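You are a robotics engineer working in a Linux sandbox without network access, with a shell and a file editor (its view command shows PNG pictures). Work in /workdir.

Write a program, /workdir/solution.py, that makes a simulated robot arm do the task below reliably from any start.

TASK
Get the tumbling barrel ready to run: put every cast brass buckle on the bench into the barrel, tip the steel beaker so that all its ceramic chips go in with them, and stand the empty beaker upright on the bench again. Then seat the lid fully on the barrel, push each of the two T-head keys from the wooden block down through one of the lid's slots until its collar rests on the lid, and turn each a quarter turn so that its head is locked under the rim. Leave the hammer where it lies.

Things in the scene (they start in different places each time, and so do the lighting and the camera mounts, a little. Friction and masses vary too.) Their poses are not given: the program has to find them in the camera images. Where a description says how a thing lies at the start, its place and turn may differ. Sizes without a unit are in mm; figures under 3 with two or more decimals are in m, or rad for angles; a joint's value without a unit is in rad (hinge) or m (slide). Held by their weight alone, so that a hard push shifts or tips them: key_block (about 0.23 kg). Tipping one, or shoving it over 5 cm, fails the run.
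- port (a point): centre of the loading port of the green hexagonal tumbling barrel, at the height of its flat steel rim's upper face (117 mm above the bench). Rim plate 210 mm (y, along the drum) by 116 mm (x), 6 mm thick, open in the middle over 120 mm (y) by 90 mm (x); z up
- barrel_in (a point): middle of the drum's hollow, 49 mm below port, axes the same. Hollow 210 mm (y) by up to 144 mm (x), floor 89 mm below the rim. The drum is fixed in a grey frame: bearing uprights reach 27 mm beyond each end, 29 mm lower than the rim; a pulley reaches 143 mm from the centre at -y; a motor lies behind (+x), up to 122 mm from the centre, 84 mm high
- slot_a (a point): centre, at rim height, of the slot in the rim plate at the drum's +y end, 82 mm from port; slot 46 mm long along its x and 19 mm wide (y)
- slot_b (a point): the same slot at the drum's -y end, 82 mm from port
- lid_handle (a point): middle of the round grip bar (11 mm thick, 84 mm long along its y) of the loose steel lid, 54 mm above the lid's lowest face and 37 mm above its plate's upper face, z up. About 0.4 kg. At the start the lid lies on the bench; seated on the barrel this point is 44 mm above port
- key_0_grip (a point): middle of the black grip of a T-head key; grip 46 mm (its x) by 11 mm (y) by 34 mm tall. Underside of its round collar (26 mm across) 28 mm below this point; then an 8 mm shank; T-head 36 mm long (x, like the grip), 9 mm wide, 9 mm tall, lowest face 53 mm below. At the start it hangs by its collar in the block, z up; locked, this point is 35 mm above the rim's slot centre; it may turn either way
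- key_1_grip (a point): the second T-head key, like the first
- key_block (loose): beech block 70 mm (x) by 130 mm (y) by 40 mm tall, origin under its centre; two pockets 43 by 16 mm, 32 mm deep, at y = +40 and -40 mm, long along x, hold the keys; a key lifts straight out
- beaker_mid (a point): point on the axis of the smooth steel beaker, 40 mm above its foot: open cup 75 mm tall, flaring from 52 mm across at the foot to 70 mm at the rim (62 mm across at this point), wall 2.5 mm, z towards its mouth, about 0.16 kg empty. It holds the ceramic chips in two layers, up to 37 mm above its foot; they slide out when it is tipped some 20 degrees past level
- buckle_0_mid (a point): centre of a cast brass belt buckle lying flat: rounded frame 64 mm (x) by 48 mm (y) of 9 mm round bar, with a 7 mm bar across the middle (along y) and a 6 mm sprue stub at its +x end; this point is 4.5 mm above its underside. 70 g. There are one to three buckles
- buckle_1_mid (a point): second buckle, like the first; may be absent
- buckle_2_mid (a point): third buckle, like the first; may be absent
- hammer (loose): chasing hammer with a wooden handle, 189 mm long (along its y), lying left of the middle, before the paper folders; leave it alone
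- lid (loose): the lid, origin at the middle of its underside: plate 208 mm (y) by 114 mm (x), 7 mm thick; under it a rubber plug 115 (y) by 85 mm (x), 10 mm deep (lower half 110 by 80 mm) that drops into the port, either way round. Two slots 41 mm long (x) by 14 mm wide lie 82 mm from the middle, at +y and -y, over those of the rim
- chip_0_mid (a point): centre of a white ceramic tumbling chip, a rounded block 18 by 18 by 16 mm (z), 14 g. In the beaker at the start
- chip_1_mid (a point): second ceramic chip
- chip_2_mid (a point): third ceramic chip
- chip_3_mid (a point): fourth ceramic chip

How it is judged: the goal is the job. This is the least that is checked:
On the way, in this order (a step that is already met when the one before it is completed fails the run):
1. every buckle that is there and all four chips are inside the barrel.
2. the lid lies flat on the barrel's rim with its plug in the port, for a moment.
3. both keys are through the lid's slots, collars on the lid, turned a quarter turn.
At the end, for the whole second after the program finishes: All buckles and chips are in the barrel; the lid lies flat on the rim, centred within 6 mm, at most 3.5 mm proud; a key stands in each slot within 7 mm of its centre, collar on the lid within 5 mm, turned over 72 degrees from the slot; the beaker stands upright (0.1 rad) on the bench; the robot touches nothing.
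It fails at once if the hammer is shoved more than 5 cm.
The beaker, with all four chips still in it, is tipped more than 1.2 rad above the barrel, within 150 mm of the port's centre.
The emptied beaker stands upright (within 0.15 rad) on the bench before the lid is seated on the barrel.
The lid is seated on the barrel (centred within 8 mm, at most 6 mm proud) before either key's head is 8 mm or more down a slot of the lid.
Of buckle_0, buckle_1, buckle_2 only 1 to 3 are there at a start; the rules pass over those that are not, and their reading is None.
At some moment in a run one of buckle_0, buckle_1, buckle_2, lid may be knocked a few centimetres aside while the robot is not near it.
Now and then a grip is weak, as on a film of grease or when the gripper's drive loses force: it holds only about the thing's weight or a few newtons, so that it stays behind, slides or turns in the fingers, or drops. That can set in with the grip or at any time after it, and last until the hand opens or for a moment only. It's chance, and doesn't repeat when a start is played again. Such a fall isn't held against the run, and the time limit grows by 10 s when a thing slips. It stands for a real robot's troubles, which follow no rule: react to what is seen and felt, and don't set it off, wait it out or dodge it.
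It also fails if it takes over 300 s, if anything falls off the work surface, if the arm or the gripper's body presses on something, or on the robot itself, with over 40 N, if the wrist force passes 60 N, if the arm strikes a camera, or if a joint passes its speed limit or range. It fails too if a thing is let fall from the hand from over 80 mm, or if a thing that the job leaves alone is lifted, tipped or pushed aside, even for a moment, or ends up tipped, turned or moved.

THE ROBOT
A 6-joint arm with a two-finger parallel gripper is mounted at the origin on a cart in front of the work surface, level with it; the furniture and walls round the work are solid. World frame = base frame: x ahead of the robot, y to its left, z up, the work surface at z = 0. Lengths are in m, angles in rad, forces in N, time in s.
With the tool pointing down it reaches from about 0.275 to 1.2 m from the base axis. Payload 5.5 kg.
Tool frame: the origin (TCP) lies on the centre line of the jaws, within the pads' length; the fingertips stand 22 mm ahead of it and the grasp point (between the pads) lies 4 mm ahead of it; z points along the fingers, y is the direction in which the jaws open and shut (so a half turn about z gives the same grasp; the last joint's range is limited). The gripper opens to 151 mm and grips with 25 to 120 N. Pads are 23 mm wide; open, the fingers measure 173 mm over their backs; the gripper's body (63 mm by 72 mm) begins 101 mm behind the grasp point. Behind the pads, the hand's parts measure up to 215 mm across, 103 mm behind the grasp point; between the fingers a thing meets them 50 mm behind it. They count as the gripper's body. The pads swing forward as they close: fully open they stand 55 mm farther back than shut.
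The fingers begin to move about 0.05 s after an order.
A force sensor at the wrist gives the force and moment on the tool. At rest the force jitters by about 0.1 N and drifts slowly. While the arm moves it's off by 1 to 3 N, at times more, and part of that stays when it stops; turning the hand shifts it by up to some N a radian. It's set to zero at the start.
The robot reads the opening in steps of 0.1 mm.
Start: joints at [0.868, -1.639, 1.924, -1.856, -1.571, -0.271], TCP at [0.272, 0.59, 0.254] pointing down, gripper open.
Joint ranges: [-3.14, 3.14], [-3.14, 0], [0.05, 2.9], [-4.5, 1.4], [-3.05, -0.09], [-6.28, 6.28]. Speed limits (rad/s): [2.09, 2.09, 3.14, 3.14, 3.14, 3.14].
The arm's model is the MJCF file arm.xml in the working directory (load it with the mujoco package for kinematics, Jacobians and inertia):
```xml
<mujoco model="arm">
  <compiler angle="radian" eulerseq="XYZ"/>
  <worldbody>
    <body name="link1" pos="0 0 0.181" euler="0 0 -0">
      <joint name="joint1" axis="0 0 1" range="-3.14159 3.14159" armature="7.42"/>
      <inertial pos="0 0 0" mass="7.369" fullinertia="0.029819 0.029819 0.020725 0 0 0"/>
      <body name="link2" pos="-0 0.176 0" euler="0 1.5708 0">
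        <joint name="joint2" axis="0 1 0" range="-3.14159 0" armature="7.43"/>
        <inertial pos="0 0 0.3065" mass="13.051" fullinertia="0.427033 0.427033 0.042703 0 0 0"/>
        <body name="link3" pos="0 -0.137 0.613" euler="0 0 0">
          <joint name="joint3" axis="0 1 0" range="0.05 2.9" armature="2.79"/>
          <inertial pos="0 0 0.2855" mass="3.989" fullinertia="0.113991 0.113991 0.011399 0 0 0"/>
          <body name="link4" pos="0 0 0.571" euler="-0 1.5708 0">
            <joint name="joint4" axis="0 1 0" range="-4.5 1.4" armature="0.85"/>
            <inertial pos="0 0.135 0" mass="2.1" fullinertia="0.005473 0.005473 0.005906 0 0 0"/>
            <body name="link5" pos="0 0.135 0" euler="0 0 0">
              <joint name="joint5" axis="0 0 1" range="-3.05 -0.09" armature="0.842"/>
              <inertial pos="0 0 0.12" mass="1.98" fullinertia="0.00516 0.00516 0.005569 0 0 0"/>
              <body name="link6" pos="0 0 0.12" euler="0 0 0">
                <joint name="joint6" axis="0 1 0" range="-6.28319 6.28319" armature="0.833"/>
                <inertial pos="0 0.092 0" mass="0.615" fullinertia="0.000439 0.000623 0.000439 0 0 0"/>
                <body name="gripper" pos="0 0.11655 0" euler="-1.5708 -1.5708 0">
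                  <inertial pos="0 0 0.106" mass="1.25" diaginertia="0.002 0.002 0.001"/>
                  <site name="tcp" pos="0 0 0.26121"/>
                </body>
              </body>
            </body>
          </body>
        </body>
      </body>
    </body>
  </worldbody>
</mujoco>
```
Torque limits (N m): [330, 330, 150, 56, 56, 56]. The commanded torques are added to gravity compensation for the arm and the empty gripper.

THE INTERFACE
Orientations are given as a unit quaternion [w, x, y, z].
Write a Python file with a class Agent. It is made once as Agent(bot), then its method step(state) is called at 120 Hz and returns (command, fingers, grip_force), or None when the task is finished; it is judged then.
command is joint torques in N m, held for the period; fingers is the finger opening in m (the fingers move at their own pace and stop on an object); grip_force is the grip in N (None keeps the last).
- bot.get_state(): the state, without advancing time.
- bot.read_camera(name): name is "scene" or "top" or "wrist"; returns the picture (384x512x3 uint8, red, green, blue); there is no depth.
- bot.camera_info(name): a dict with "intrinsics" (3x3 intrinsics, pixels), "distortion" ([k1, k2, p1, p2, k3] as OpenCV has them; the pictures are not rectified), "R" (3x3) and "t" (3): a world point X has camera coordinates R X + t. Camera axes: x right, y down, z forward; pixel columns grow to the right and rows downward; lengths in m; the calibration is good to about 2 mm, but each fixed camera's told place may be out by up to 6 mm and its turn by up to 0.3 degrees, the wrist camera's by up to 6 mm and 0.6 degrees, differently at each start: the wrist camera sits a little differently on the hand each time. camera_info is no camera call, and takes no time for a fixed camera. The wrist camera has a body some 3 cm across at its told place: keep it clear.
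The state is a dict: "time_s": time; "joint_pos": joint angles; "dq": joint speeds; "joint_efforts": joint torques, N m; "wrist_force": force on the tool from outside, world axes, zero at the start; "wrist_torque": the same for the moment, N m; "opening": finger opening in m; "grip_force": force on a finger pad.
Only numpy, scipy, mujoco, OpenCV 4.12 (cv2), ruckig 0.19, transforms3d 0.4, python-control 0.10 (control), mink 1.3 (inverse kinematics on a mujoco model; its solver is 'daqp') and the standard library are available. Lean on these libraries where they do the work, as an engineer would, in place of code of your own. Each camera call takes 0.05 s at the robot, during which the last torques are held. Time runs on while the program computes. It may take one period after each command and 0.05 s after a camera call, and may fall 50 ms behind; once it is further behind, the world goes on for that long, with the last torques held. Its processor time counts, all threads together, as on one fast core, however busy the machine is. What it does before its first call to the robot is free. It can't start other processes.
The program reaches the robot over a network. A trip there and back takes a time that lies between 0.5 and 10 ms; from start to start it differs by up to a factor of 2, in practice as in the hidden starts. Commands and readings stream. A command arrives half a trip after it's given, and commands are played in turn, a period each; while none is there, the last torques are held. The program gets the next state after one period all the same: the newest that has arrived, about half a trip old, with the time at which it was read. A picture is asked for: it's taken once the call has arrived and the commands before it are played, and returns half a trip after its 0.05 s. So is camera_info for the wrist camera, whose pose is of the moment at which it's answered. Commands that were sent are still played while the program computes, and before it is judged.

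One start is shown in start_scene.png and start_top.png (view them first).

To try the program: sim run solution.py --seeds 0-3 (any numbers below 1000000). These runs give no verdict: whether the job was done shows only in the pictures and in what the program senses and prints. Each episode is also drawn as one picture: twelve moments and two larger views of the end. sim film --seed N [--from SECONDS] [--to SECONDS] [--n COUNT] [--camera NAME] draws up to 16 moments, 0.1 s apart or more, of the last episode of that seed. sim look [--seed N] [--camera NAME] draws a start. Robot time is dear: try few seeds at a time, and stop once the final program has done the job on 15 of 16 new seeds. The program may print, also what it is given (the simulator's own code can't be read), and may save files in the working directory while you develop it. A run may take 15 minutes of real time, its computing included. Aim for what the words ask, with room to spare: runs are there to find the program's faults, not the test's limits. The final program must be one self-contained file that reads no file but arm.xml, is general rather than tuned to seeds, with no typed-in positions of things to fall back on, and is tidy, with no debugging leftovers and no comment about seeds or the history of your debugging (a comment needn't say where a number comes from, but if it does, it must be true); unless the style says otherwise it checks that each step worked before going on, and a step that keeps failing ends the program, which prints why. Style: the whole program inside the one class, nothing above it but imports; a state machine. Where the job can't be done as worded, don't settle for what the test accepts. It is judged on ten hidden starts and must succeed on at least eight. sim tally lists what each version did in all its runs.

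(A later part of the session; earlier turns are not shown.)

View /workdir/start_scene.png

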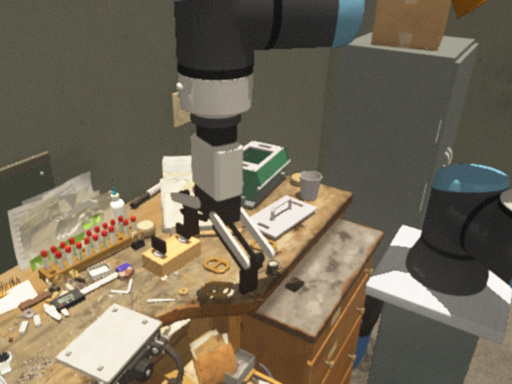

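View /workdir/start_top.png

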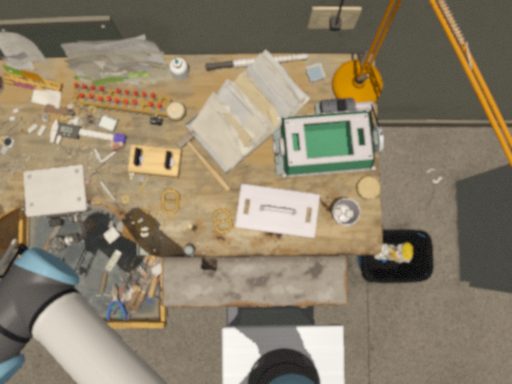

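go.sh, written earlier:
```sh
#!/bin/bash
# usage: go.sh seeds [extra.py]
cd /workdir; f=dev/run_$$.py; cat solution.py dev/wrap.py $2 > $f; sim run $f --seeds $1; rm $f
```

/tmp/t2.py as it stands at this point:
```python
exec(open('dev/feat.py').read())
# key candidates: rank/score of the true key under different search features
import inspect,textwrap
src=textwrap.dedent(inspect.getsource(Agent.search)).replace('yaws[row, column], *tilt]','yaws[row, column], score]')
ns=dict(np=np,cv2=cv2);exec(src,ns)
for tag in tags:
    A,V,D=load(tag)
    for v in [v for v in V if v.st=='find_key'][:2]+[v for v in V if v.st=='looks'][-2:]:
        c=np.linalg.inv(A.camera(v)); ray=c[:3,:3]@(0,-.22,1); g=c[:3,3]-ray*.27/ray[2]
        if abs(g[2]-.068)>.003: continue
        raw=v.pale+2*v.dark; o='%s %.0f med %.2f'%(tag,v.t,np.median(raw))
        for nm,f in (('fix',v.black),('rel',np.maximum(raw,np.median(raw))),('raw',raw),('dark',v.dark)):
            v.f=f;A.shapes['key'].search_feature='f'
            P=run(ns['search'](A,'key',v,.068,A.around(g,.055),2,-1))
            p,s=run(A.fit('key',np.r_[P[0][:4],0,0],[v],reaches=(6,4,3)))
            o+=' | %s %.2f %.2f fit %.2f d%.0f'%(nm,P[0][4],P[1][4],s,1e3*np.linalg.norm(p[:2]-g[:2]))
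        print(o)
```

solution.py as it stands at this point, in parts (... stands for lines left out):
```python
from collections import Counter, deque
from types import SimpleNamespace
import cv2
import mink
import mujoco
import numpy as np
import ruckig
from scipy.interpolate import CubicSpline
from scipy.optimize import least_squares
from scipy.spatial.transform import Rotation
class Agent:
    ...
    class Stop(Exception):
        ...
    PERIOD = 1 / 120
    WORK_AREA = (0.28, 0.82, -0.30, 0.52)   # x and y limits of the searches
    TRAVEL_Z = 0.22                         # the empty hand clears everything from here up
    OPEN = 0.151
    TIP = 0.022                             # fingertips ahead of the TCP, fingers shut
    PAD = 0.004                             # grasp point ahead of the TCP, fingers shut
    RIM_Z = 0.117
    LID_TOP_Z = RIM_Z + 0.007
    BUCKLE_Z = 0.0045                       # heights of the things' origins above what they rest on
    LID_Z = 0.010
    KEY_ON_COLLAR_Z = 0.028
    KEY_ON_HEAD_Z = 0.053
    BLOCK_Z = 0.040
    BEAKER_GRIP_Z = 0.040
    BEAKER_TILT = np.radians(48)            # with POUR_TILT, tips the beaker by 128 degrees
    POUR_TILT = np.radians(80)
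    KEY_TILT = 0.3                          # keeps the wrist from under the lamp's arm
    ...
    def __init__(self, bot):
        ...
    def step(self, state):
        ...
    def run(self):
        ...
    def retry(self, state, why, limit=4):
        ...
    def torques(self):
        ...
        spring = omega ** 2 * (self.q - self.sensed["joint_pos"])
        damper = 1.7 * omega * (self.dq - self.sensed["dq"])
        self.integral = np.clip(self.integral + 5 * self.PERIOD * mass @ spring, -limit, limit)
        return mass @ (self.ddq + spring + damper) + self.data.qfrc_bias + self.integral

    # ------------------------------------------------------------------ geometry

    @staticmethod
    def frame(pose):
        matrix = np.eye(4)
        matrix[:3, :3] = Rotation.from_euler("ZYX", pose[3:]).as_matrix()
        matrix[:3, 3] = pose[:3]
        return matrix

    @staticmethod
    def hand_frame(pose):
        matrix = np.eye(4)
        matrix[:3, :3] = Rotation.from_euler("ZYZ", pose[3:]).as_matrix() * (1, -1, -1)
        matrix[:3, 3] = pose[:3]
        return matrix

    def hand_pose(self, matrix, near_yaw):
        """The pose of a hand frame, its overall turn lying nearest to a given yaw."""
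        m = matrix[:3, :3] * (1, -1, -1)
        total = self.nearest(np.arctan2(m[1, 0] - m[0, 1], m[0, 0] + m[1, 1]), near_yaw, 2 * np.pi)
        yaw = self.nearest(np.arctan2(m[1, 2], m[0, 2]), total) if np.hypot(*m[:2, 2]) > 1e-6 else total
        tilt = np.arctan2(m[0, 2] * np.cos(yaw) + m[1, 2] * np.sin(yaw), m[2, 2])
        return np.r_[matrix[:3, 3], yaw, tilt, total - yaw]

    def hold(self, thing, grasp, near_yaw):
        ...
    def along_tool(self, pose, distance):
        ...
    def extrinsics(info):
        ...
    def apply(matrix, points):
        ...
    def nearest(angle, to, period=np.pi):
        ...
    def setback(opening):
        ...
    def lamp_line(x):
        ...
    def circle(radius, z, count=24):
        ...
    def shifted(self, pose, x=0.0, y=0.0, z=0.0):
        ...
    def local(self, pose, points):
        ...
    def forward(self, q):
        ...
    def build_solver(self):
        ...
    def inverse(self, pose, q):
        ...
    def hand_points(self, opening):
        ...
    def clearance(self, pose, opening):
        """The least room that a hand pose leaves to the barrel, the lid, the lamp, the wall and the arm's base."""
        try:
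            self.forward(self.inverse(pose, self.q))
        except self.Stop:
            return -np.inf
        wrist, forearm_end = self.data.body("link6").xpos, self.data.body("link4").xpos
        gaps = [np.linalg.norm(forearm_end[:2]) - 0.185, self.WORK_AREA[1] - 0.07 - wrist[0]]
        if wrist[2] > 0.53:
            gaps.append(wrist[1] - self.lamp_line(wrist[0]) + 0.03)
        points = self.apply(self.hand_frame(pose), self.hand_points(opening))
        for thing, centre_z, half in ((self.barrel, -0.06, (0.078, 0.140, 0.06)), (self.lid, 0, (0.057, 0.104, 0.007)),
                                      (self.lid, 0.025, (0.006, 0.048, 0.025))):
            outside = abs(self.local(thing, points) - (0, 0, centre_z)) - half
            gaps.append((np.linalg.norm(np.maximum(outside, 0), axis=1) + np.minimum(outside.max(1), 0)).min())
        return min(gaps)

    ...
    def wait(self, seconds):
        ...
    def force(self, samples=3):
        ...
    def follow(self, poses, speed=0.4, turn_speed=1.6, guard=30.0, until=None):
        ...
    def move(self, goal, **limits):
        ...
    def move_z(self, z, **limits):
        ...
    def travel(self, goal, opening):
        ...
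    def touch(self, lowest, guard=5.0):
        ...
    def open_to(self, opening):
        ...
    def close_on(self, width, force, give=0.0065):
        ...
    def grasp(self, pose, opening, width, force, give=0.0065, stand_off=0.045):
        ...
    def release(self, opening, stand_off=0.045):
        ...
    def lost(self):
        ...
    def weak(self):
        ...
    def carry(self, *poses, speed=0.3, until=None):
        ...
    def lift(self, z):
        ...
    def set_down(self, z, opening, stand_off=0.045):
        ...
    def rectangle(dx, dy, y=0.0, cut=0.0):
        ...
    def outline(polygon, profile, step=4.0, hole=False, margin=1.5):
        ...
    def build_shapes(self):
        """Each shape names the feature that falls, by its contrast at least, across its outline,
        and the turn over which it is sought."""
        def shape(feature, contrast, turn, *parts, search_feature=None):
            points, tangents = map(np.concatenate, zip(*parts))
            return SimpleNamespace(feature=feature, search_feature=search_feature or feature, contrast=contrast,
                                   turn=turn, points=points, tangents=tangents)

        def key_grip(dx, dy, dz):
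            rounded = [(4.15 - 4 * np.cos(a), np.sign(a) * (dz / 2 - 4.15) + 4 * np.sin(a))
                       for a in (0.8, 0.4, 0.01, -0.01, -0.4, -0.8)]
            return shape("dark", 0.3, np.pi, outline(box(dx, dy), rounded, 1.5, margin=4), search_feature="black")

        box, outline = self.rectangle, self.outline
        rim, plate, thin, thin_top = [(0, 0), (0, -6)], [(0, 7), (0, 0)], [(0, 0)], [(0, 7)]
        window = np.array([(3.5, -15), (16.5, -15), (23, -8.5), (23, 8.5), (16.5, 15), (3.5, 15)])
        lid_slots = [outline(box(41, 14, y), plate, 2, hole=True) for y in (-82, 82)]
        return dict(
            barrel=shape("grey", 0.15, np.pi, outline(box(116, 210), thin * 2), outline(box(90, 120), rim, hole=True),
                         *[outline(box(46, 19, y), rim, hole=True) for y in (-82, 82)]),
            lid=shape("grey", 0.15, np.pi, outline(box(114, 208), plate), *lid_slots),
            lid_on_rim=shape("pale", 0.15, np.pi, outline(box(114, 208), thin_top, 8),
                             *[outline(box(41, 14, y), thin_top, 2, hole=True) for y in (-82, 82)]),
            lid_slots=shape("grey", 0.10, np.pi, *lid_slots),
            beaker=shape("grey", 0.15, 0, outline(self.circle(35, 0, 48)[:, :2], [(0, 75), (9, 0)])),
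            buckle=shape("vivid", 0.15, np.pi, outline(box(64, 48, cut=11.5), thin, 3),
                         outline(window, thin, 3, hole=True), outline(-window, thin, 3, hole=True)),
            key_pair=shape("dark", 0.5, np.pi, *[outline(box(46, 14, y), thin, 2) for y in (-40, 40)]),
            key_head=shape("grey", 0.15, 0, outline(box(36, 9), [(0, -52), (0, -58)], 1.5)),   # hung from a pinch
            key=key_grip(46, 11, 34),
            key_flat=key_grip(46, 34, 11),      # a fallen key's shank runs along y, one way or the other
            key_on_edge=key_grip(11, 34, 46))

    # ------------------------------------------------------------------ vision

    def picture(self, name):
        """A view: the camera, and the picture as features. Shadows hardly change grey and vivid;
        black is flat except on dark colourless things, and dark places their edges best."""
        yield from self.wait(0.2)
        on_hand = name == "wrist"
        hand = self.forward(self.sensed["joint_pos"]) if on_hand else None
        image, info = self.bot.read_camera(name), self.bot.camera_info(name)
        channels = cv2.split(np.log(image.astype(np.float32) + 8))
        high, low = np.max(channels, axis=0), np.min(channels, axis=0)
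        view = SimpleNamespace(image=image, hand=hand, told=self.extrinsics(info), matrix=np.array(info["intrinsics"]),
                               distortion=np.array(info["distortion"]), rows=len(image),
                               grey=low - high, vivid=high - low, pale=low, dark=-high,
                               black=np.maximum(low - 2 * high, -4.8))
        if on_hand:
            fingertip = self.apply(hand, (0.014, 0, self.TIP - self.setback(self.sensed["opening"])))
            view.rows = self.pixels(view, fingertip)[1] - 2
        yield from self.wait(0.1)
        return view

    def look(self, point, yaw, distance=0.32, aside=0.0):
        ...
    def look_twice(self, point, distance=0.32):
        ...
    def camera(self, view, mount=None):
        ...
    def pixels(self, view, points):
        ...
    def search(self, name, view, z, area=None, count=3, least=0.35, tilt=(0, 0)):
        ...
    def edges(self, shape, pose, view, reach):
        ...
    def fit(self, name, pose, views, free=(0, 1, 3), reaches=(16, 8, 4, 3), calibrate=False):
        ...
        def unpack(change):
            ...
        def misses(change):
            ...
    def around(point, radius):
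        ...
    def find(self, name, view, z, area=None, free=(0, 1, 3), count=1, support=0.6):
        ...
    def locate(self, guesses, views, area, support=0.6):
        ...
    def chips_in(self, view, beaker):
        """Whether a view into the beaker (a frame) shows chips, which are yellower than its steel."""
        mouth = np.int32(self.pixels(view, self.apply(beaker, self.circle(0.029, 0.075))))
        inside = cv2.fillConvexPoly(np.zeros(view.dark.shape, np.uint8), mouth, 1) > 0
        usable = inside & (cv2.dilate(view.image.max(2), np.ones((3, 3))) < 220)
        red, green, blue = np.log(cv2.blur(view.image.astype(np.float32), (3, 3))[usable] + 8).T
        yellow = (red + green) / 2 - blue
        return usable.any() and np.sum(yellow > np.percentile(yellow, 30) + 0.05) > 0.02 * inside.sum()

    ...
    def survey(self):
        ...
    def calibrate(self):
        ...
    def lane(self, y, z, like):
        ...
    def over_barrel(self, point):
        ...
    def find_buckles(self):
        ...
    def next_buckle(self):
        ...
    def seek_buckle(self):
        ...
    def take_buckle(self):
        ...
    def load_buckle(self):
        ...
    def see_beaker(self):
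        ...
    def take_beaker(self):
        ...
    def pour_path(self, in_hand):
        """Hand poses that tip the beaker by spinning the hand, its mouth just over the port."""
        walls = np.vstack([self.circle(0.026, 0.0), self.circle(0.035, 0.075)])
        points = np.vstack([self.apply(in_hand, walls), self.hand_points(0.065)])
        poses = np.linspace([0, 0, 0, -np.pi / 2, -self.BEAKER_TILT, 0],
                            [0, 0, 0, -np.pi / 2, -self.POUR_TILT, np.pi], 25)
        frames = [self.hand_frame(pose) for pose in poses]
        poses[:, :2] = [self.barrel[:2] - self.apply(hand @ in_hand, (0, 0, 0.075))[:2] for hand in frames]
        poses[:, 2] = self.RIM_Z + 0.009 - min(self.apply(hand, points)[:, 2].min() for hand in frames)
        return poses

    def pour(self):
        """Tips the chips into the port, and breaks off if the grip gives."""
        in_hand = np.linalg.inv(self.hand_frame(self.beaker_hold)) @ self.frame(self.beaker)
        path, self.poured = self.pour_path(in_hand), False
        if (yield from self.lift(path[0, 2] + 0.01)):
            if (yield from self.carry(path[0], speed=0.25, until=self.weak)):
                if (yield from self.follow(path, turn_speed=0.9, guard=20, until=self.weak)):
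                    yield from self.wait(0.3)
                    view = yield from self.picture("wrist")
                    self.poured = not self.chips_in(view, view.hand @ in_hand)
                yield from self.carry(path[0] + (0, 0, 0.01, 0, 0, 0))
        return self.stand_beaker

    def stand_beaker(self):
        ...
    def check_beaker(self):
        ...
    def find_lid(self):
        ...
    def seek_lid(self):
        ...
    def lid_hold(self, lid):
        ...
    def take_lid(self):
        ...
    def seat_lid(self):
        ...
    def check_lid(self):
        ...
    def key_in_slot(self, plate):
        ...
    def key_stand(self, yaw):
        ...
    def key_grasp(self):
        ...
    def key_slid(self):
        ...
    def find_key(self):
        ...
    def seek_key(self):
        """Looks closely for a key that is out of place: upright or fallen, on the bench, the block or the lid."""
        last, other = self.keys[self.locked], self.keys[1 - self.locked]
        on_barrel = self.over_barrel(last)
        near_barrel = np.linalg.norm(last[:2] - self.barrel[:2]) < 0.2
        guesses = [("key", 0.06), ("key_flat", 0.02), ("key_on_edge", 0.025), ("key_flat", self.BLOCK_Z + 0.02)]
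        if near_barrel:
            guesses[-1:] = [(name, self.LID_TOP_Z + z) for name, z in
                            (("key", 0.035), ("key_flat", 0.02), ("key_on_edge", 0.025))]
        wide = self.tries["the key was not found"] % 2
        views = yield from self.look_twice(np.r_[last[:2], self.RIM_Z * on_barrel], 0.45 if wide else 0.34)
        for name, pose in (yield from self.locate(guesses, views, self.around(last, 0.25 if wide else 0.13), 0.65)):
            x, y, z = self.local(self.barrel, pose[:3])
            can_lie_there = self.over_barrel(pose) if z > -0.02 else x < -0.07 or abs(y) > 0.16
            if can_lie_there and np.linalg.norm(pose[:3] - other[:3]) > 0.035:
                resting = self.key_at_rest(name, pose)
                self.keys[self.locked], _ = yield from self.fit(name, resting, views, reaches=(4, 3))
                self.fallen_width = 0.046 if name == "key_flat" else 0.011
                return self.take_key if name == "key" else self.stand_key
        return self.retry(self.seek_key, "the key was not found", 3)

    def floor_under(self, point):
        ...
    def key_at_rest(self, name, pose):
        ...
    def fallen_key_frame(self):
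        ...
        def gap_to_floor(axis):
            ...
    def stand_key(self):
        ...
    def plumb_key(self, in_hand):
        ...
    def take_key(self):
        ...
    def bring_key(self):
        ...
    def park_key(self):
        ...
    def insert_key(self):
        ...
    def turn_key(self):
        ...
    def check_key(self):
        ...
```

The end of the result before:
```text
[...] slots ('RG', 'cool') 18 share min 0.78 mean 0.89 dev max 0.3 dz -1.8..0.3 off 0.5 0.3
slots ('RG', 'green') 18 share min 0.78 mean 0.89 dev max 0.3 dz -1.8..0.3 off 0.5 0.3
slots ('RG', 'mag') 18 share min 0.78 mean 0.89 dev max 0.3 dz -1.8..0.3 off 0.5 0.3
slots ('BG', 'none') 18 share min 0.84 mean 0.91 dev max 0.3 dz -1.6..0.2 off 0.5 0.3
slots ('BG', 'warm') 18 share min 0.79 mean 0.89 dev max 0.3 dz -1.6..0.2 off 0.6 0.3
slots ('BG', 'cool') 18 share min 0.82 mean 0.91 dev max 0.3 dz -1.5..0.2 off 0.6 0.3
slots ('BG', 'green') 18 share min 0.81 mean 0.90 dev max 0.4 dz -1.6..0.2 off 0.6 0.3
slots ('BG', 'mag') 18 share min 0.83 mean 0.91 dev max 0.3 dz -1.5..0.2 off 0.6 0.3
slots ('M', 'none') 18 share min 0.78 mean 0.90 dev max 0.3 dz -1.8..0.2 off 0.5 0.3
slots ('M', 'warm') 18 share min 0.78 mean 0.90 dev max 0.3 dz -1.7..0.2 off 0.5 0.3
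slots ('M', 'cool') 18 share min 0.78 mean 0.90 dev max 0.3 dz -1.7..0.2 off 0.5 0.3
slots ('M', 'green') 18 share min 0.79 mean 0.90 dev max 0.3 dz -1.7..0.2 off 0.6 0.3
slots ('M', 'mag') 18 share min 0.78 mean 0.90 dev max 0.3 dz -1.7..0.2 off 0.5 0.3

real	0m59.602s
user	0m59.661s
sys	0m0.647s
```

```bash
cd /workdir && cat > /tmp/e.py <<'E'
exec(open('dev/ed.py').read())
R('barrel=shape("grey", 0.15,','barrel=shape("red", 0.10,')
R('lid=shape("grey", 0.15,','lid=shape("blue", 0.12,')
R('lid_slots=shape("grey", 0.10,','lid_slots=shape("red", 0.08,')
R('beaker=shape("grey", 0.15,','beaker=shape("blue", 0.12,')
R('buckle=shape("vivid", 0.15,','buckle=shape("yellow", 0.12,')
R('key_head=shape("grey", 0.15,','key_head=shape("blue", 0.12,')
B('        """A view: the camera, and','        on_hand = name','''        """A view: the camera, and the picture as features."""
        yield from self.wait(0.2)
''')
B('        channels = cv2.split','        if on_hand:\n            fingertip','''        view = SimpleNamespace(image=image, hand=hand, told=self.extrinsics(info), matrix=np.array(info["intrinsics"]),
                               distortion=np.array(info["distortion"]), rows=len(image), **self.features(image))
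''')
R('    def picture(self, name):','''    @staticmethod
    def features(image):
        """Edges in the colour ratios (red, yellow, blue) hardly change with shadows or the light's tint.
        Black is flat except on dark colourless things, and dark places their edges best."""
        red, green, blue = channels = cv2.split(np.log(image.astype(np.float32) + 8))
        high, low = np.max(channels, axis=0), np.min(channels, axis=0)
        yellow, black = (red + green) / 2 - blue, low - 2 * high
        return dict(red=red - green, yellow=yellow, blue=-yellow, pale=low, dark=-high,
                    black=np.maximum(black, np.median(black[::4, ::4])))

    def picture(self, name):''')
R('''        red, green, blue = np.log(cv2.blur(view.image.astype(np.float32), (3, 3))[usable] + 8).T
        yellow = (red + green) / 2 - blue
''','''        yellow = cv2.blur(view.yellow, (3, 3))[usable]
''')
R('''        """The least room that a hand pose leaves to the barrel, the lid, the lamp, the wall and the arm's base."""''',
'''        """The least room that a hand pose leaves to the barrel, the lid, the lamp and the arm's base.
        There is none if the pose is out of reach or takes the wrist near the wall."""''')
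R('''        gaps = [np.linalg.norm(forearm_end[:2]) - 0.185, self.WORK_AREA[1] - 0.07 - wrist[0]]
''','''        if wrist[0] > self.WORK_AREA[1] - 0.08:
            return -np.inf
        gaps = [np.linalg.norm(forearm_end[:2]) - 0.185]
''')
B('        """Hand poses that tip the beaker','        frames = [self.hand_frame','''        """Hand poses that tip the beaker, its mouth just over the port. The hand spins first and
        leans last, so that the chips leave midway between the fingers."""
        walls = np.vstack([self.circle(0.026, 0.0), self.circle(0.035, 0.075)])
        points = np.vstack([self.apply(in_hand, walls), self.hand_points(0.065)])
        poses = np.array([(0, 0, 0, -np.pi / 2, -self.BEAKER_TILT - s ** 4 * (self.POUR_TILT - self.BEAKER_TILT),
                           np.pi * s * (2 - s)) for s in np.linspace(0, 1, 25)])
''')
R('self.follow(path, turn_speed=0.9,','self.follow(path, turn_speed=1.3,')
W()
E
python3 /tmp/e.py
sed -i 's/v=SimpleNamespace(\*\*v);l=.*;V.append(v)/v=SimpleNamespace(**v,**A.features(v["image"]));V.append(v)/' dev/off.py
sed -i 's/^    l=np.log(im.*/    vars(v).update(A.features(im))/' dev/sv.py
cat > /tmp/t.py <<'E'
exec(open('dev/sv.py').read())
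R=[]
for s,v in T.items():
    R.append([np.r_[p[0],p[1][4]] for p in (S(n,v,z) for n,z in (('barrel',.117),('lid',.01),('beaker',0),('key_pair',.068)))])
R=np.array(R)
for i in range(4): print(R[:,i,:2].min(0),R[:,i,:2].max(0),'best min',R[:,i,4].min(),'second max',R[:,i,5].max(),'gap',(R[:,i,4]-R[:,i,5]).min())
# pour path
A.beaker=np.array([.41,-.2,0,0,0,0]);pose=[.41,-.2,.04,-np.pi/2,-A.BEAKER_TILT,0];h=A.along_tool(pose,A.setback(.065)-A.PAD)
ih=np.linalg.inv(A.hand_frame(h))@A.frame(A.beaker);P=A.pour_path(ih)
for p in P[::2]:
    H=A.hand_frame(p);c=A.local(A.barrel,(H@A.mount)[:3,3]);o=abs(c-(0,0,-.06))-(.072,.105,.06);o2=abs(c-(0,0,-.075))-(.04,.135,.046)
    print(p,'beaker tilt %.0f'%np.degrees(np.arccos((H@ih)[2,2])),'cam',c,'gap %.3f %.3f'%(np.linalg.norm(np.maximum(o,0)),np.linalg.norm(np.maximum(o2,0))))
E
python3 /tmp/t.py
cat > /tmp/t2.py <<'E'
exec(open('dev/feat.py').read())
import collections
for tag in tags:
    A,V,D=load(tag)
    ch=[(v.st,round(v.t)) for v in V if v.st in('seek_key',)]
    S=[v for v in V if v.st=='seek_key']
    for i in range(0,len(S)-1,2):
        vs=S[i:i+2]; v=vs[1]; c=np.linalg.inv(A.camera(v)); ray=c[:3,:3]@(0,-.22,1); g=c[:3,3]+ray*(0-c[2,3])/ray[2]
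        gs=[("key", 0.06), ("key_flat", 0.02), ("key_on_edge", 0.025), ("key_flat", .06)]
        out=[]; f0=A.fit
        def fit(n,p,vv,free=(0,1,3),*a,**k):
            r=yield from Agent.fit(A,n,p,vv,free,*a,**k)
            if len(list(free))==6: sh[id(r[0])]=r[1]; keep.append(r[0])
            return r
        sh={};keep=[];A.fit=fit
        r=run(A.locate(gs,vs,A.around(g,.25),.5))
        print(tag,round(v.t),' | '.join('%s %.2f (%.2f %.2f %.3f)'%(n,sh[id(p)],*p[:3]) for n,p in r))
E
python3 /tmp/t2.py
```

```text
[ 0.574 -0.156] [ 0.636 -0.084] best min 0.501891016960144 second max 0.28288543224334717 gap 0.28823713958263397
[ 0.394 -0.076] [0.468 0.098] best min 0.5138899683952332 second max 0.2686083912849426 gap 0.2638600170612335
[ 0.356 -0.24 ] [ 0.466 -0.1  ] best min 0.54367995262146 second max 0.4362337589263916 gap 0.21112483739852905
[0.498 0.222] [0.63  0.378] best min 0.5121395587921143 second max 0.3977208733558655 gap 0.18020209670066833
[ 0.6077 -0.1004  0.1746 -1.5708 -0.8378  0.    ] beaker tilt 0 cam [-0.0173  0.079   0.2646] gap 0.265 0.294
[ 0.5952 -0.1025  0.1746 -1.5708 -0.8378  0.5018] beaker tilt 21 cam [0.0198 0.0809 0.2611] gap 0.261 0.290
[ 0.5864 -0.1078  0.1746 -1.5708 -0.8382  0.9599] beaker tilt 40 cam [0.049  0.093  0.2426] gap 0.243 0.272
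[ 0.5822 -0.1144  0.1746 -1.5708 -0.8399  1.3744] beaker tilt 56 cam [0.0663 0.1105 0.2162] gap 0.216 0.247
[ 0.5821 -0.1209  0.1746 -1.5708 -0.8447  1.7453] beaker tilt 70 cam [0.0719 0.1292 0.1883] gap 0.190 0.220
[ 0.5849 -0.1263  0.1746 -1.5708 -0.8546  2.0726] beaker tilt 80 cam [0.0684 0.1462 0.1625] gap 0.168 0.194
[ 0.5894 -0.1302  0.1746 -1.5708 -0.8727  2.3562] beaker tilt 88 cam [0.0591 0.16   0.1402] gap 0.151 0.172
[ 0.5943 -0.1327  0.1746 -1.5708 -0.9024  2.5962] beaker tilt 95 cam [0.0473 0.1706 0.1207] gap 0.137 0.154
[ 0.5989 -0.1339  0.1746 -1.5708 -0.9481  2.7925] beaker tilt 100 cam [0.0355 0.1783 0.1022] gap 0.126 0.138
[ 0.6027 -0.1341  0.1746 -1.5708 -1.0145  2.9452] beaker tilt 105 cam [0.0252 0.1837 0.0826] gap 0.114 0.122
[ 0.6055 -0.1334  0.1746 -1.5708 -1.1071  3.0543] beaker tilt 111 cam [0.0175 0.187  0.0594] gap 0.101 0.103
[ 0.6072 -0.1317  0.1746 -1.5708 -1.2321  3.1198] beaker tilt 119 cam [0.0127 0.1875 0.0304] gap 0.088 0.079
[ 0.6077 -0.1287  0.1746 -1.5708 -1.3963  3.1416] beaker tilt 128 cam [ 0.0112  0.1832 -0.0056] gap 0.078 0.054
090816_8324 42 key 1.00 (0.43 0.29 0.052) | key_flat 0.57 (0.43 0.28 0.025)
090816_8324 63 key 0.83 (0.62 -0.23 0.089) | key_flat 0.52 (0.51 -0.28 0.034)
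090816_8324 79 key_flat 0.51 (0.50 -0.28 0.022)
090816_8324 94 
090816_8324 110 key_on_edge 0.51 (0.50 -0.27 0.030)
090816_8330 45 key_flat 0.88 (0.43 -0.00 0.007)
090816_8330 53 key_flat 0.95 (0.43 -0.00 0.007) | key_on_edge 0.63 (0.43 0.00 0.030)
090816_8332 45 key_flat 0.95 (0.42 0.07 0.007)
090816_8332 54 key_flat 0.95 (0.42 0.07 0.007)
090816_8333 45 key_flat 0.95 (0.40 0.07 0.007)
090816_8333 54 key_flat 0.95 (0.40 0.07 0.007)
091444_8324 37 key 1.00 (0.59 0.29 0.067)
091444_8324 51 key_flat 0.88 (0.41 0.02 0.007)
091444_8330 42 key 1.00 (0.43 0.30 0.052)
091444_8330 48 
091444_8330 55 key 1.00 (0.43 0.30 0.052)
091444_8330 62 
091444_8332 51 key 1.00 (0.43 0.02 0.052)
091444_8332 81 key_flat 0.87 (0.42 0.22 0.007) | key 0.53 (0.46 0.16 0.045)
091444_8333 42 key_flat 0.89 (0.43 0.11 0.007)
091855_8332 42 key_flat 0.86 (0.44 0.18 0.007)
091855_8332 69 key_flat 0.95 (0.43 0.08 0.007)
091855_8332 96 key_flat 0.94 (0.43 0.08 0.007)
091855_8332 124 key_flat 0.94 (0.43 0.08 0.007)
091855_8332 151 key_flat 0.95 (0.43 0.08 0.007)
091855_8333 42 key_flat 0.85 (0.36 0.15 0.007)
091855_8333 69 key_flat 0.95 (0.44 0.07 0.007)
091855_8333 84 key_flat 0.95 (0.44 0.07 0.007)
091855_8333 98 key_flat 0.95 (0.44 0.08 0.008)
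091855_8333 126 key_flat 0.95 (0.44 0.07 0.007)
091855_8333 154 key_flat 0.95 (0.44 0.07 0.007)
091855_8333 181 key_flat 0.95 (0.44 0.07 0.007)
092603_0092 43 key_flat 0.87 (0.40 0.16 0.007)
092603_0092 70 key_flat 0.95 (0.43 0.06 0.007)
092603_0092 136 key_flat 0.86 (0.42 0.14 0.007) | key_flat 0.51 (0.40 0.05 0.073)
092603_9409 46 key_flat 0.95 (0.44 0.08 0.007)
092603_9409 107 key_flat 0.84 (0.43 -0.04 0.006) | key_on_edge 0.60 (0.42 -0.02 0.025)
092603_9409 136 key_flat 0.95 (0.44 0.06 0.007)
093201_8683 186 
093202_8852 43 key_flat 0.86 (0.44 0.18 0.008)
093202_8852 92 key_flat 0.85 (0.43 0.28 0.009)
093202_8852 122 key_flat 0.95 (0.44 0.09 0.007) | key_on_edge 0.55 (0.43 0.09 0.034)
093202_9138 46 key_flat 0.95 (0.45 0.09 0.007) | key_on_edge 0.57 (0.43 0.09 0.023)
093202_9138 108 key_flat 0.95 (0.44 0.10 0.007)
```

```bash
cd /workdir && sed -i 's/0.25 if wide else 0.13), 0.65)):/0.25 if wide else 0.13), 0.74)):/' solution.py && grep -n "grey\|vivid" solution.py; dev/go.sh 100,103,111,123; sim tally | tail -1
```

```text
seed 100: ran (153.39 s)
  peaks (forces smoothed over 0.04 s; joint_speed as a share of its limit): {'wrist_N': 8.73, 'joint_speed': 0.6}
  printed:
    27.1 s: no firm grip on a buckle; going to seek_buckle
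    DONE
    id 100803_9087 survey@0 calibrate@6 find_buckles@15 next_buckle@20 take_buckle@23 seek_buckle@27 take_buckle@36 load_buckle@39 next_buckle@46 seek_buckle@48 take_buckle@55 load_buckle@58 find_buckles@65 take_beaker@70 pour@80 stand_beaker@91 check_beaker@95 find_lid@97 take_lid@100 seat_lid@105 check_lid@109 find_key@112 take_key@116 bring_key@119 insert_key@122 turn_key@125 check_key@129 find_key@132 take_key@135 bring_key@139 insert_key@142 turn_key@145 check_key@149
seed 103: ran (123.56 s)
  peaks (forces smoothed over 0.04 s; joint_speed as a share of its limit): {'wrist_N': 9.44, 'joint_speed': 0.56}
  printed:
    DONE
    id 100803_9112 survey@0 calibrate@6 find_buckles@15 next_buckle@20 take_buckle@22 load_buckle@26 find_buckles@32 take_beaker@37 pour@49 stand_beaker@60 check_beaker@64 find_lid@67 take_lid@70 seat_lid@75 check_lid@79 find_key@83 take_key@86 bring_key@90 insert_key@93 turn_key@96 check_key@99 find_key@102 take_key@106 bring_key@109 insert_key@112 turn_key@115 check_key@119
seed 111: ran (182.03 s)
  peaks (forces smoothed over 0.04 s; joint_speed as a share of its limit): {'wrist_N': 15.06, 'joint_speed': 0.63}
  printed:
    57.9 s: no firm grip on a buckle; going to seek_buckle
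    69.7 s: no firm grip on a buckle; going to seek_buckle
    142.8 s: no firm grip on a key; going to find_key
    DONE
    id 100803_9170 survey@0 calibrate@6 find_buckles@15 next_buckle@20 take_buckle@23 load_buckle@27 next_buckle@33 take_buckle@36 load_buckle@39 next_buckle@46 seek_buckle@48 take_buckle@55 seek_buckle@58 take_buckle@67 seek_buckle@70 take_buckle@78 load_buckle@82 find_buckles@88 take_beaker@93 pour@103 stand_beaker@114 check_beaker@118 find_lid@120 take_lid@123 seat_lid@128 check_lid@132 find_key@135 take_key@139 find_key@143 take_key@144 bring_key@148 insert_key@151 turn_key@154 check_key@158 find_key@161 take_key@164 bring_key@168 insert_key@171 turn_key@174 check_key@177
seed 123: ran (121.44 s)
  peaks (forces smoothed over 0.04 s; joint_speed as a share of its limit): {'wrist_N': 14.46, 'joint_speed': 0.57}
  printed:
    DONE
    id 100802_9537 survey@0 calibrate@6 find_buckles@15 next_buckle@20 take_buckle@22 load_buckle@25 find_buckles@32 take_beaker@36 pour@47 stand_beaker@58 check_beaker@62 find_lid@65 take_lid@67 seat_lid@73 check_lid@77 find_key@80 take_key@83 bring_key@87 insert_key@90 turn_key@93 check_key@97 find_key@100 take_key@103 bring_key@107 insert_key@110 turn_key@113 check_key@117
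seed 100 drawn, picture: /workdir/pics/film_42_100.png
seed 103 drawn, picture: /workdir/pics/film_42_103.png
seed 111 drawn, picture: /workdir/pics/film_42_111.png
seed 123 drawn, picture: /workdir/pics/film_42_123.png
4 run
The program as it stands hasn't run.
```

```bash
cd /workdir && sim tally | tail -3; cat > /tmp/t.py <<'E'
exec(open('dev/off.py').read())
ims=[]
for tag in ('100803_9087','100803_9170'):
    A,V,D=load(tag);L=D['log']
    row=[]
    for v in V:
        if v.st in('find_buckles','next_buckle','seek_buckle'):
            r=[]
            for g in run(A.search('buckle',v,.0045,None,4)):
                p,s=run(A.fit('buckle',g,[v],reaches=(6,4,3))); r.append('(%.4f %.4f %.2f) %.2f'%(*p[[0,1,3]],s))
            print(tag,'%.0f'%v.t,v.st,r)
            if v.st=='next_buckle': row.append(v.image)
    ims+=row
    ev=D['ev']
    for (t,n),(t2,n2) in zip(ev,ev[1:]):
        if n in('take_buckle',):
            m=L[(L[:,0]>t)&(L[:,0]<t2)]; i=np.argmin(m[:,1]+(m[:,3]>0)*1)
            j=np.argmin(m[:,13]); print('  grasp %.0f ->%s'%(t,n2),'minopen %.4f maxF %.0f'%(m[:,1].min(),m[:,2].max()),'pose',m[j,11:17],'Fz max %.1f'%(m[:,7]-m[0,7]).max())
ims+= [ims[0]*0]*(6-len(ims))
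cv2.imwrite('/tmp/a.png',np.vstack([np.hstack(ims[:3]),np.hstack(ims[3:6])])[...,::-1])
E
python3 /tmp/t.py
```

View /tmp/a.png

```text
version 22, dev/run_4045.py: 2 runs, on seeds 100,103; peak wrist force 2 N, highest fall 0 mm, largest shift of a thing to be left alone 0 mm
version 23, dev/run_4785.py: 4 runs, on seeds 100,103,111,123; peak wrist force 15 N, highest fall 85 mm, largest shift of a thing to be left alone 0 mm
The program as it stands hasn't run.
100803_9087 17 find_buckles ['(0.4310 0.3327 -1.13) 0.99', '(0.4970 0.2372 1.00) 0.99']
100803_9087 19 find_buckles ['(0.4972 0.2376 0.99) 0.99', '(0.4311 0.3331 -1.13) 1.00']
100803_9087 22 next_buckle ['(0.4974 0.2371 0.99) 0.99', '(0.4312 0.3326 -1.12) 0.99']
100803_9087 29 seek_buckle ['(0.4310 0.3323 -1.12) 0.97', '(0.4973 0.2370 0.99) 0.99']
100803_9087 30 seek_buckle ['(0.4973 0.2371 0.99) 0.99', '(0.4312 0.3325 -1.13) 0.99']
100803_9087 48 next_buckle ['(0.4311 0.3326 -1.12) 0.99']
100803_9087 49 seek_buckle ['(0.4310 0.3325 -1.13) 0.99']
100803_9087 50 seek_buckle ['(0.4311 0.3327 -1.12) 0.99']
100803_9087 67 find_buckles []
100803_9087 69 find_buckles ['(0.6295 -0.1597 1.38) 0.82', '(0.6249 -0.1183 -1.61) 0.66']
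  grasp 23 ->seek_buckle minopen 0.0027 maxF 34 pose [0.4312 0.3326 0.0225 3.588  0.     0.    ] Fz max 9.3
  grasp 36 ->load_buckle minopen 0.0027 maxF 34 pose [ 0.4972  0.2369  0.0225  4.0366  0.0126 -1.4686] Fz max 4.2
  grasp 55 ->load_buckle minopen 0.0027 maxF 34 pose [ 0.4314  0.3328  0.0224  3.7934 -0.0198 -0.2064] Fz max 3.8
100803_9170 17 find_buckles ['(0.4648 0.3807 -0.26) 0.99', '(0.4785 0.2577 1.51) 0.99', '(0.3798 0.1262 -0.17) 0.70']
100803_9170 19 find_buckles ['(0.4788 0.2577 1.51) 0.99', '(0.3799 0.1261 -0.17) 0.65']
100803_9170 23 next_buckle ['(0.4654 0.3805 -0.25) 0.99', '(0.4793 0.2576 1.51) 0.99']
100803_9170 36 next_buckle ['(0.4793 0.2576 1.51) 0.99']
100803_9170 48 next_buckle ['(0.3804 0.1261 -0.17) 0.67']
100803_9170 49 seek_buckle ['(0.3802 0.1262 -0.18) 0.71', '(0.4492 0.4706 -1.56) 0.28']
100803_9170 50 seek_buckle ['(0.3802 0.1261 -0.17) 0.69']
100803_9170 60 seek_buckle ['(0.3802 0.1262 -0.17) 0.74', '(0.4494 0.4704 -1.55) 0.30']
100803_9170 61 seek_buckle ['(0.3803 0.1261 -0.17) 0.71']
100803_9170 72 seek_buckle ['(0.3802 0.1262 -0.17) 0.75', '(0.4493 0.4704 -1.55) 0.32']
100803_9170 73 seek_buckle ['(0.3803 0.1261 -0.18) 0.72']
100803_9170 89 find_buckles []
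100803_9170 92 find_buckles ['(0.6268 -0.0873 1.52) 0.59', '(0.6193 -0.1373 1.47) 0.43']
  grasp 23 ->load_buckle minopen 0.0027 maxF 34 pose [0.4654 0.3805 0.0225 4.4576 0.     0.    ] Fz max 2.8
  grasp 36 ->load_buckle minopen 0.0027 maxF 34 pose [0.4794 0.2576 0.0225 3.0765 0.     0.    ] Fz max 3.4
  grasp 55 ->seek_buckle minopen 0.0130 maxF 15 pose [ 0.3806  0.1262  0.0377  3.3185 -0.0045  1.2179] Fz max 23.9
  grasp 67 ->seek_buckle minopen 0.0130 maxF 11 pose [ 0.3806  0.126   0.038   5.9947  0.0051 -1.4582] Fz max 15.7
  grasp 78 ->load_buckle minopen 0.0457 maxF 36 pose [ 0.3803  0.126   0.0183  2.9666  0.     -0.    ] Fz max 5.9
```

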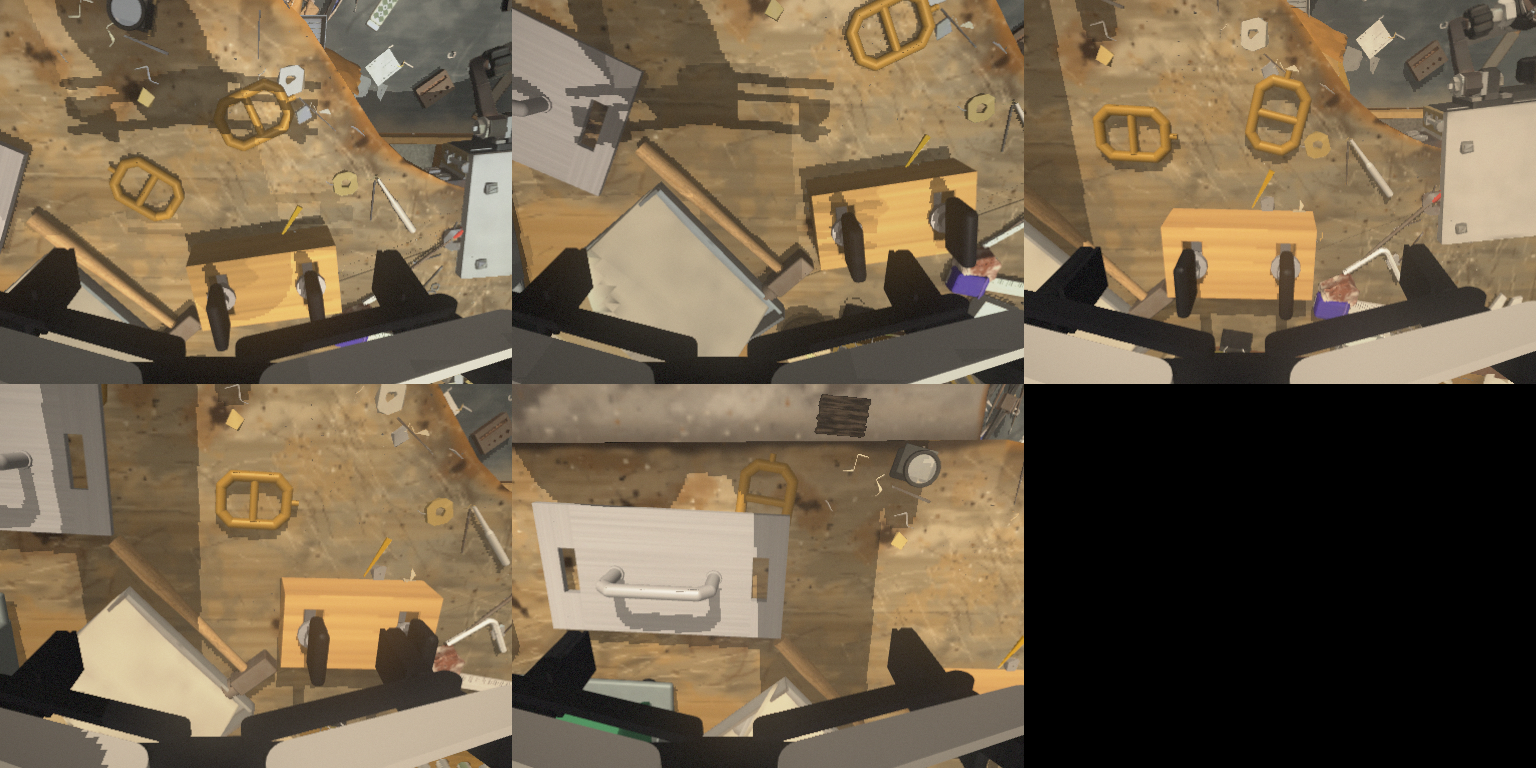

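```bash
cd /workdir && cat > /tmp/t.py <<'E'
exec(open('dev/off.py').read())
for tag in ('100803_9087','100803_9112','100803_9170','100802_9537'):
    A,V,D=load(tag);L=D['log'];ev=D['ev']
    for (t,n),(t2,n2) in zip(ev,ev[1:]):
        if n=='load_buckle':
            m=L[(L[:,0]>t)&(L[:,0]<t2)]; i=np.argmax(m[:,3]>0)
            print(tag,'release t %.1f z %.4f open %.4f minF %.0f'%(m[i,0],m[i,13],m[i,1],m[:i,2].min()),'maxforce',abs(m[:,5:8]-m[i-200,5:8]).max(0))
        if n in('pour','seat_lid','bring_key','stand_beaker','insert_key'):
            m=L[(L[:,0]>t)&(L[:,0]<t2)]; m=m[m[:,3]<=0]; print('   ',n,'%.0f minF %.0f open %.4f..%.4f'%(t,m[:,2].min(),m[:,1].min(),m[:,1].max()))
E
python3 /tmp/t.py; a=$(sim film --seed 111 --from 81.5 --to 88 --n 16 --camera wrist | awk '{print $2}'); cp $a /tmp/a.png
```

View /tmp/a.png

```text
100803_9087 release t 43.6 z 0.0940 open 0.0027 minF 34 maxforce [4.1095 3.8015 3.9623]
100803_9087 release t 62.8 z 0.0940 open 0.0027 minF 34 maxforce [3.5691 4.8537 4.2843]
    pour 80 minF 63 open 0.0658..0.0662
    stand_beaker 91 minF 64 open 0.0658..0.0658
    seat_lid 105 minF 71 open 0.0061..0.0061
    bring_key 119 minF 50 open 0.0090..0.0090
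    insert_key 122 minF 50 open 0.0090..0.0090
    bring_key 139 minF 39 open 0.0095..0.0095
    insert_key 142 minF 38 open 0.0095..0.0096
100803_9112 release t 30.3 z 0.0940 open 0.0027 minF 34 maxforce [6.796  4.98   4.9118]
    pour 49 minF 63 open 0.0649..0.0653
    stand_beaker 60 minF 63 open 0.0649..0.0649
    seat_lid 75 minF 71 open 0.0061..0.0061
    bring_key 90 minF 50 open 0.0090..0.0090
    insert_key 93 minF 50 open 0.0090..0.0090
    bring_key 109 minF 50 open 0.0090..0.0090
    insert_key 112 minF 50 open 0.0090..0.0090
100803_9170 release t 31.4 z 0.0940 open 0.0027 minF 34 maxforce [5.532  3.1337 3.624 ]
100803_9170 release t 43.4 z 0.0940 open 0.0027 minF 34 maxforce [5.0451 4.6744 4.3209]
100803_9170 release t 85.6 z 0.0940 open 0.0455 minF 36 maxforce [4.6719 3.8911 4.4936]
    pour 103 minF 64 open 0.0647..0.0650
    stand_beaker 114 minF 64 open 0.0647..0.0647
    seat_lid 128 minF 71 open 0.0061..0.0061
    bring_key 148 minF 50 open 0.0090..0.0090
    insert_key 151 minF 50 open 0.0090..0.0090
    bring_key 168 minF 50 open 0.0090..0.0090
    insert_key 171 minF 50 open 0.0090..0.0090
100802_9537 release t 29.6 z 0.0940 open 0.0027 minF 34 maxforce [5.0856 3.805  4.3368]
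    pour 47 minF 64 open 0.0632..0.0636
    stand_beaker 58 minF 64 open 0.0632..0.0632
    seat_lid 73 minF 76 open 0.0058..0.0058
    bring_key 87 minF 50 open 0.0090..0.0090
    insert_key 90 minF 50 open 0.0090..0.0090
    bring_key 107 minF 50 open 0.0090..0.0090
    insert_key 110 minF 50 open 0.0090..0.0090
```

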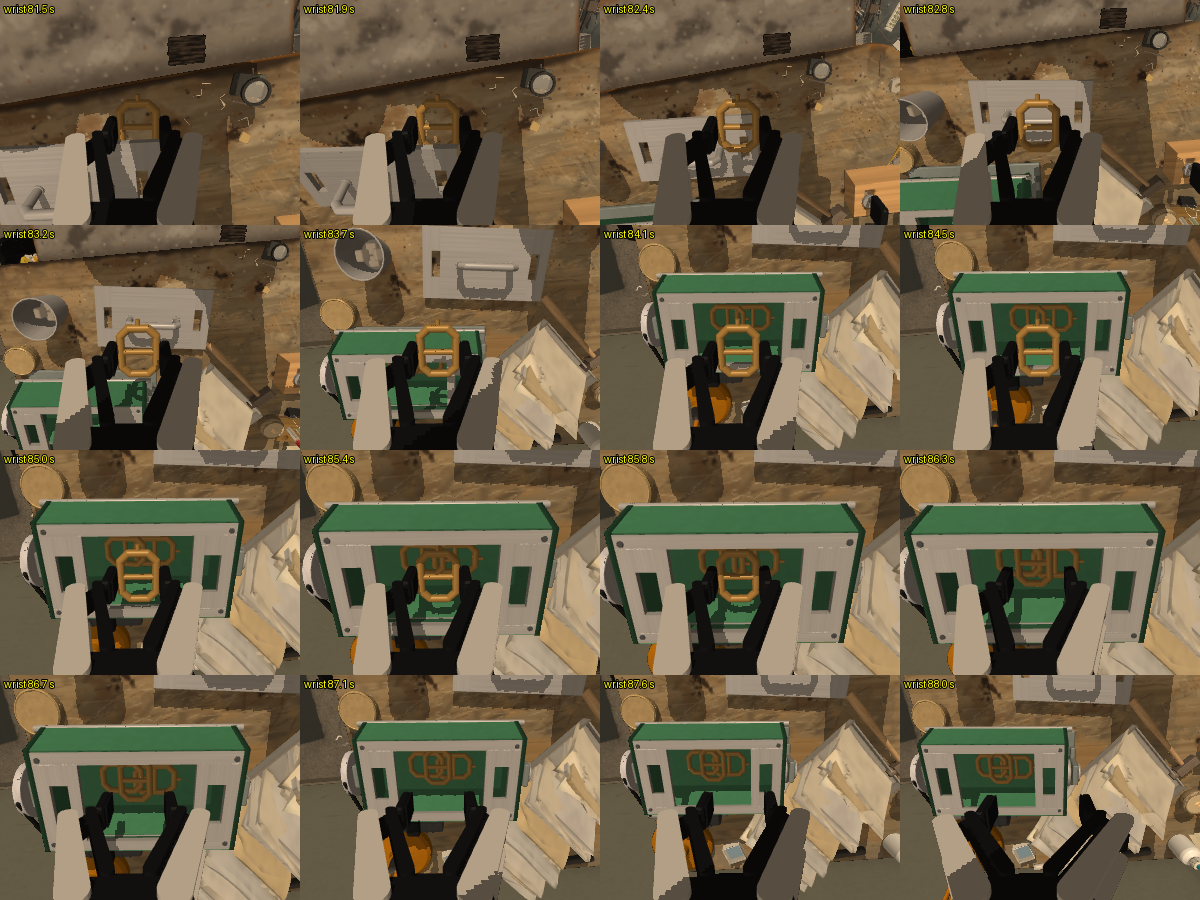

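```bash
cd /workdir && i=0; for a in "100 84.6" "103 53.6" "111 107.6" "123 51.8"; do set -- $a; p=$(sim film --seed $1 --from $2 --to $(python3 -c "print($2+2.25)") --n 16 --camera wrist | awk '{print $2}'); cp $p /tmp/f$1.png; done; cat > /tmp/t.py <<'E'
exec(open('dev/off.py').read())
rows=[]
for tag,s,t0 in (('100803_9087',100,84.6),('100803_9112',103,53.6),('100803_9170',111,107.6),('100802_9537',123,51.8)):
    A,V,D=load(tag);L=D['log'];im=cv2.imread('/tmp/f%d.png'%s);row=[]
    for k in range(16):
        p=L[np.searchsorted(L[:,0],t0+.15*k),11:17];t,sp=-p[4],p[5];th=np.degrees(np.arccos(np.cos(t)*np.cos(A.BEAKER_TILT)+np.sin(t)*np.sin(A.BEAKER_TILT)*np.cos(sp)))
        x=im[k//4*225+65:k//4*225+175,k%4*300+90:k%4*300+190];x=(255*(x/255.)**.55).astype('uint8').copy();cv2.putText(x,'%.0f'%th,(2,105),0,.5,(0,255,255));row.append(x)
    rows.append(np.hstack(row))
cv2.imwrite('/tmp/a.png',np.vstack(rows))
A,V,D=load('100803_9112');C=[v for v in V if v.st in('calibrate','find_buckles','check_lid')]
cv2.imwrite('/tmp/b.png',np.vstack([np.hstack([v.image for v in C[:3]]),np.hstack([v.image for v in C[3:6]])])[...,::-1])
E
python3 /tmp/t.py
```

View /tmp/a.png

View /tmp/b.png

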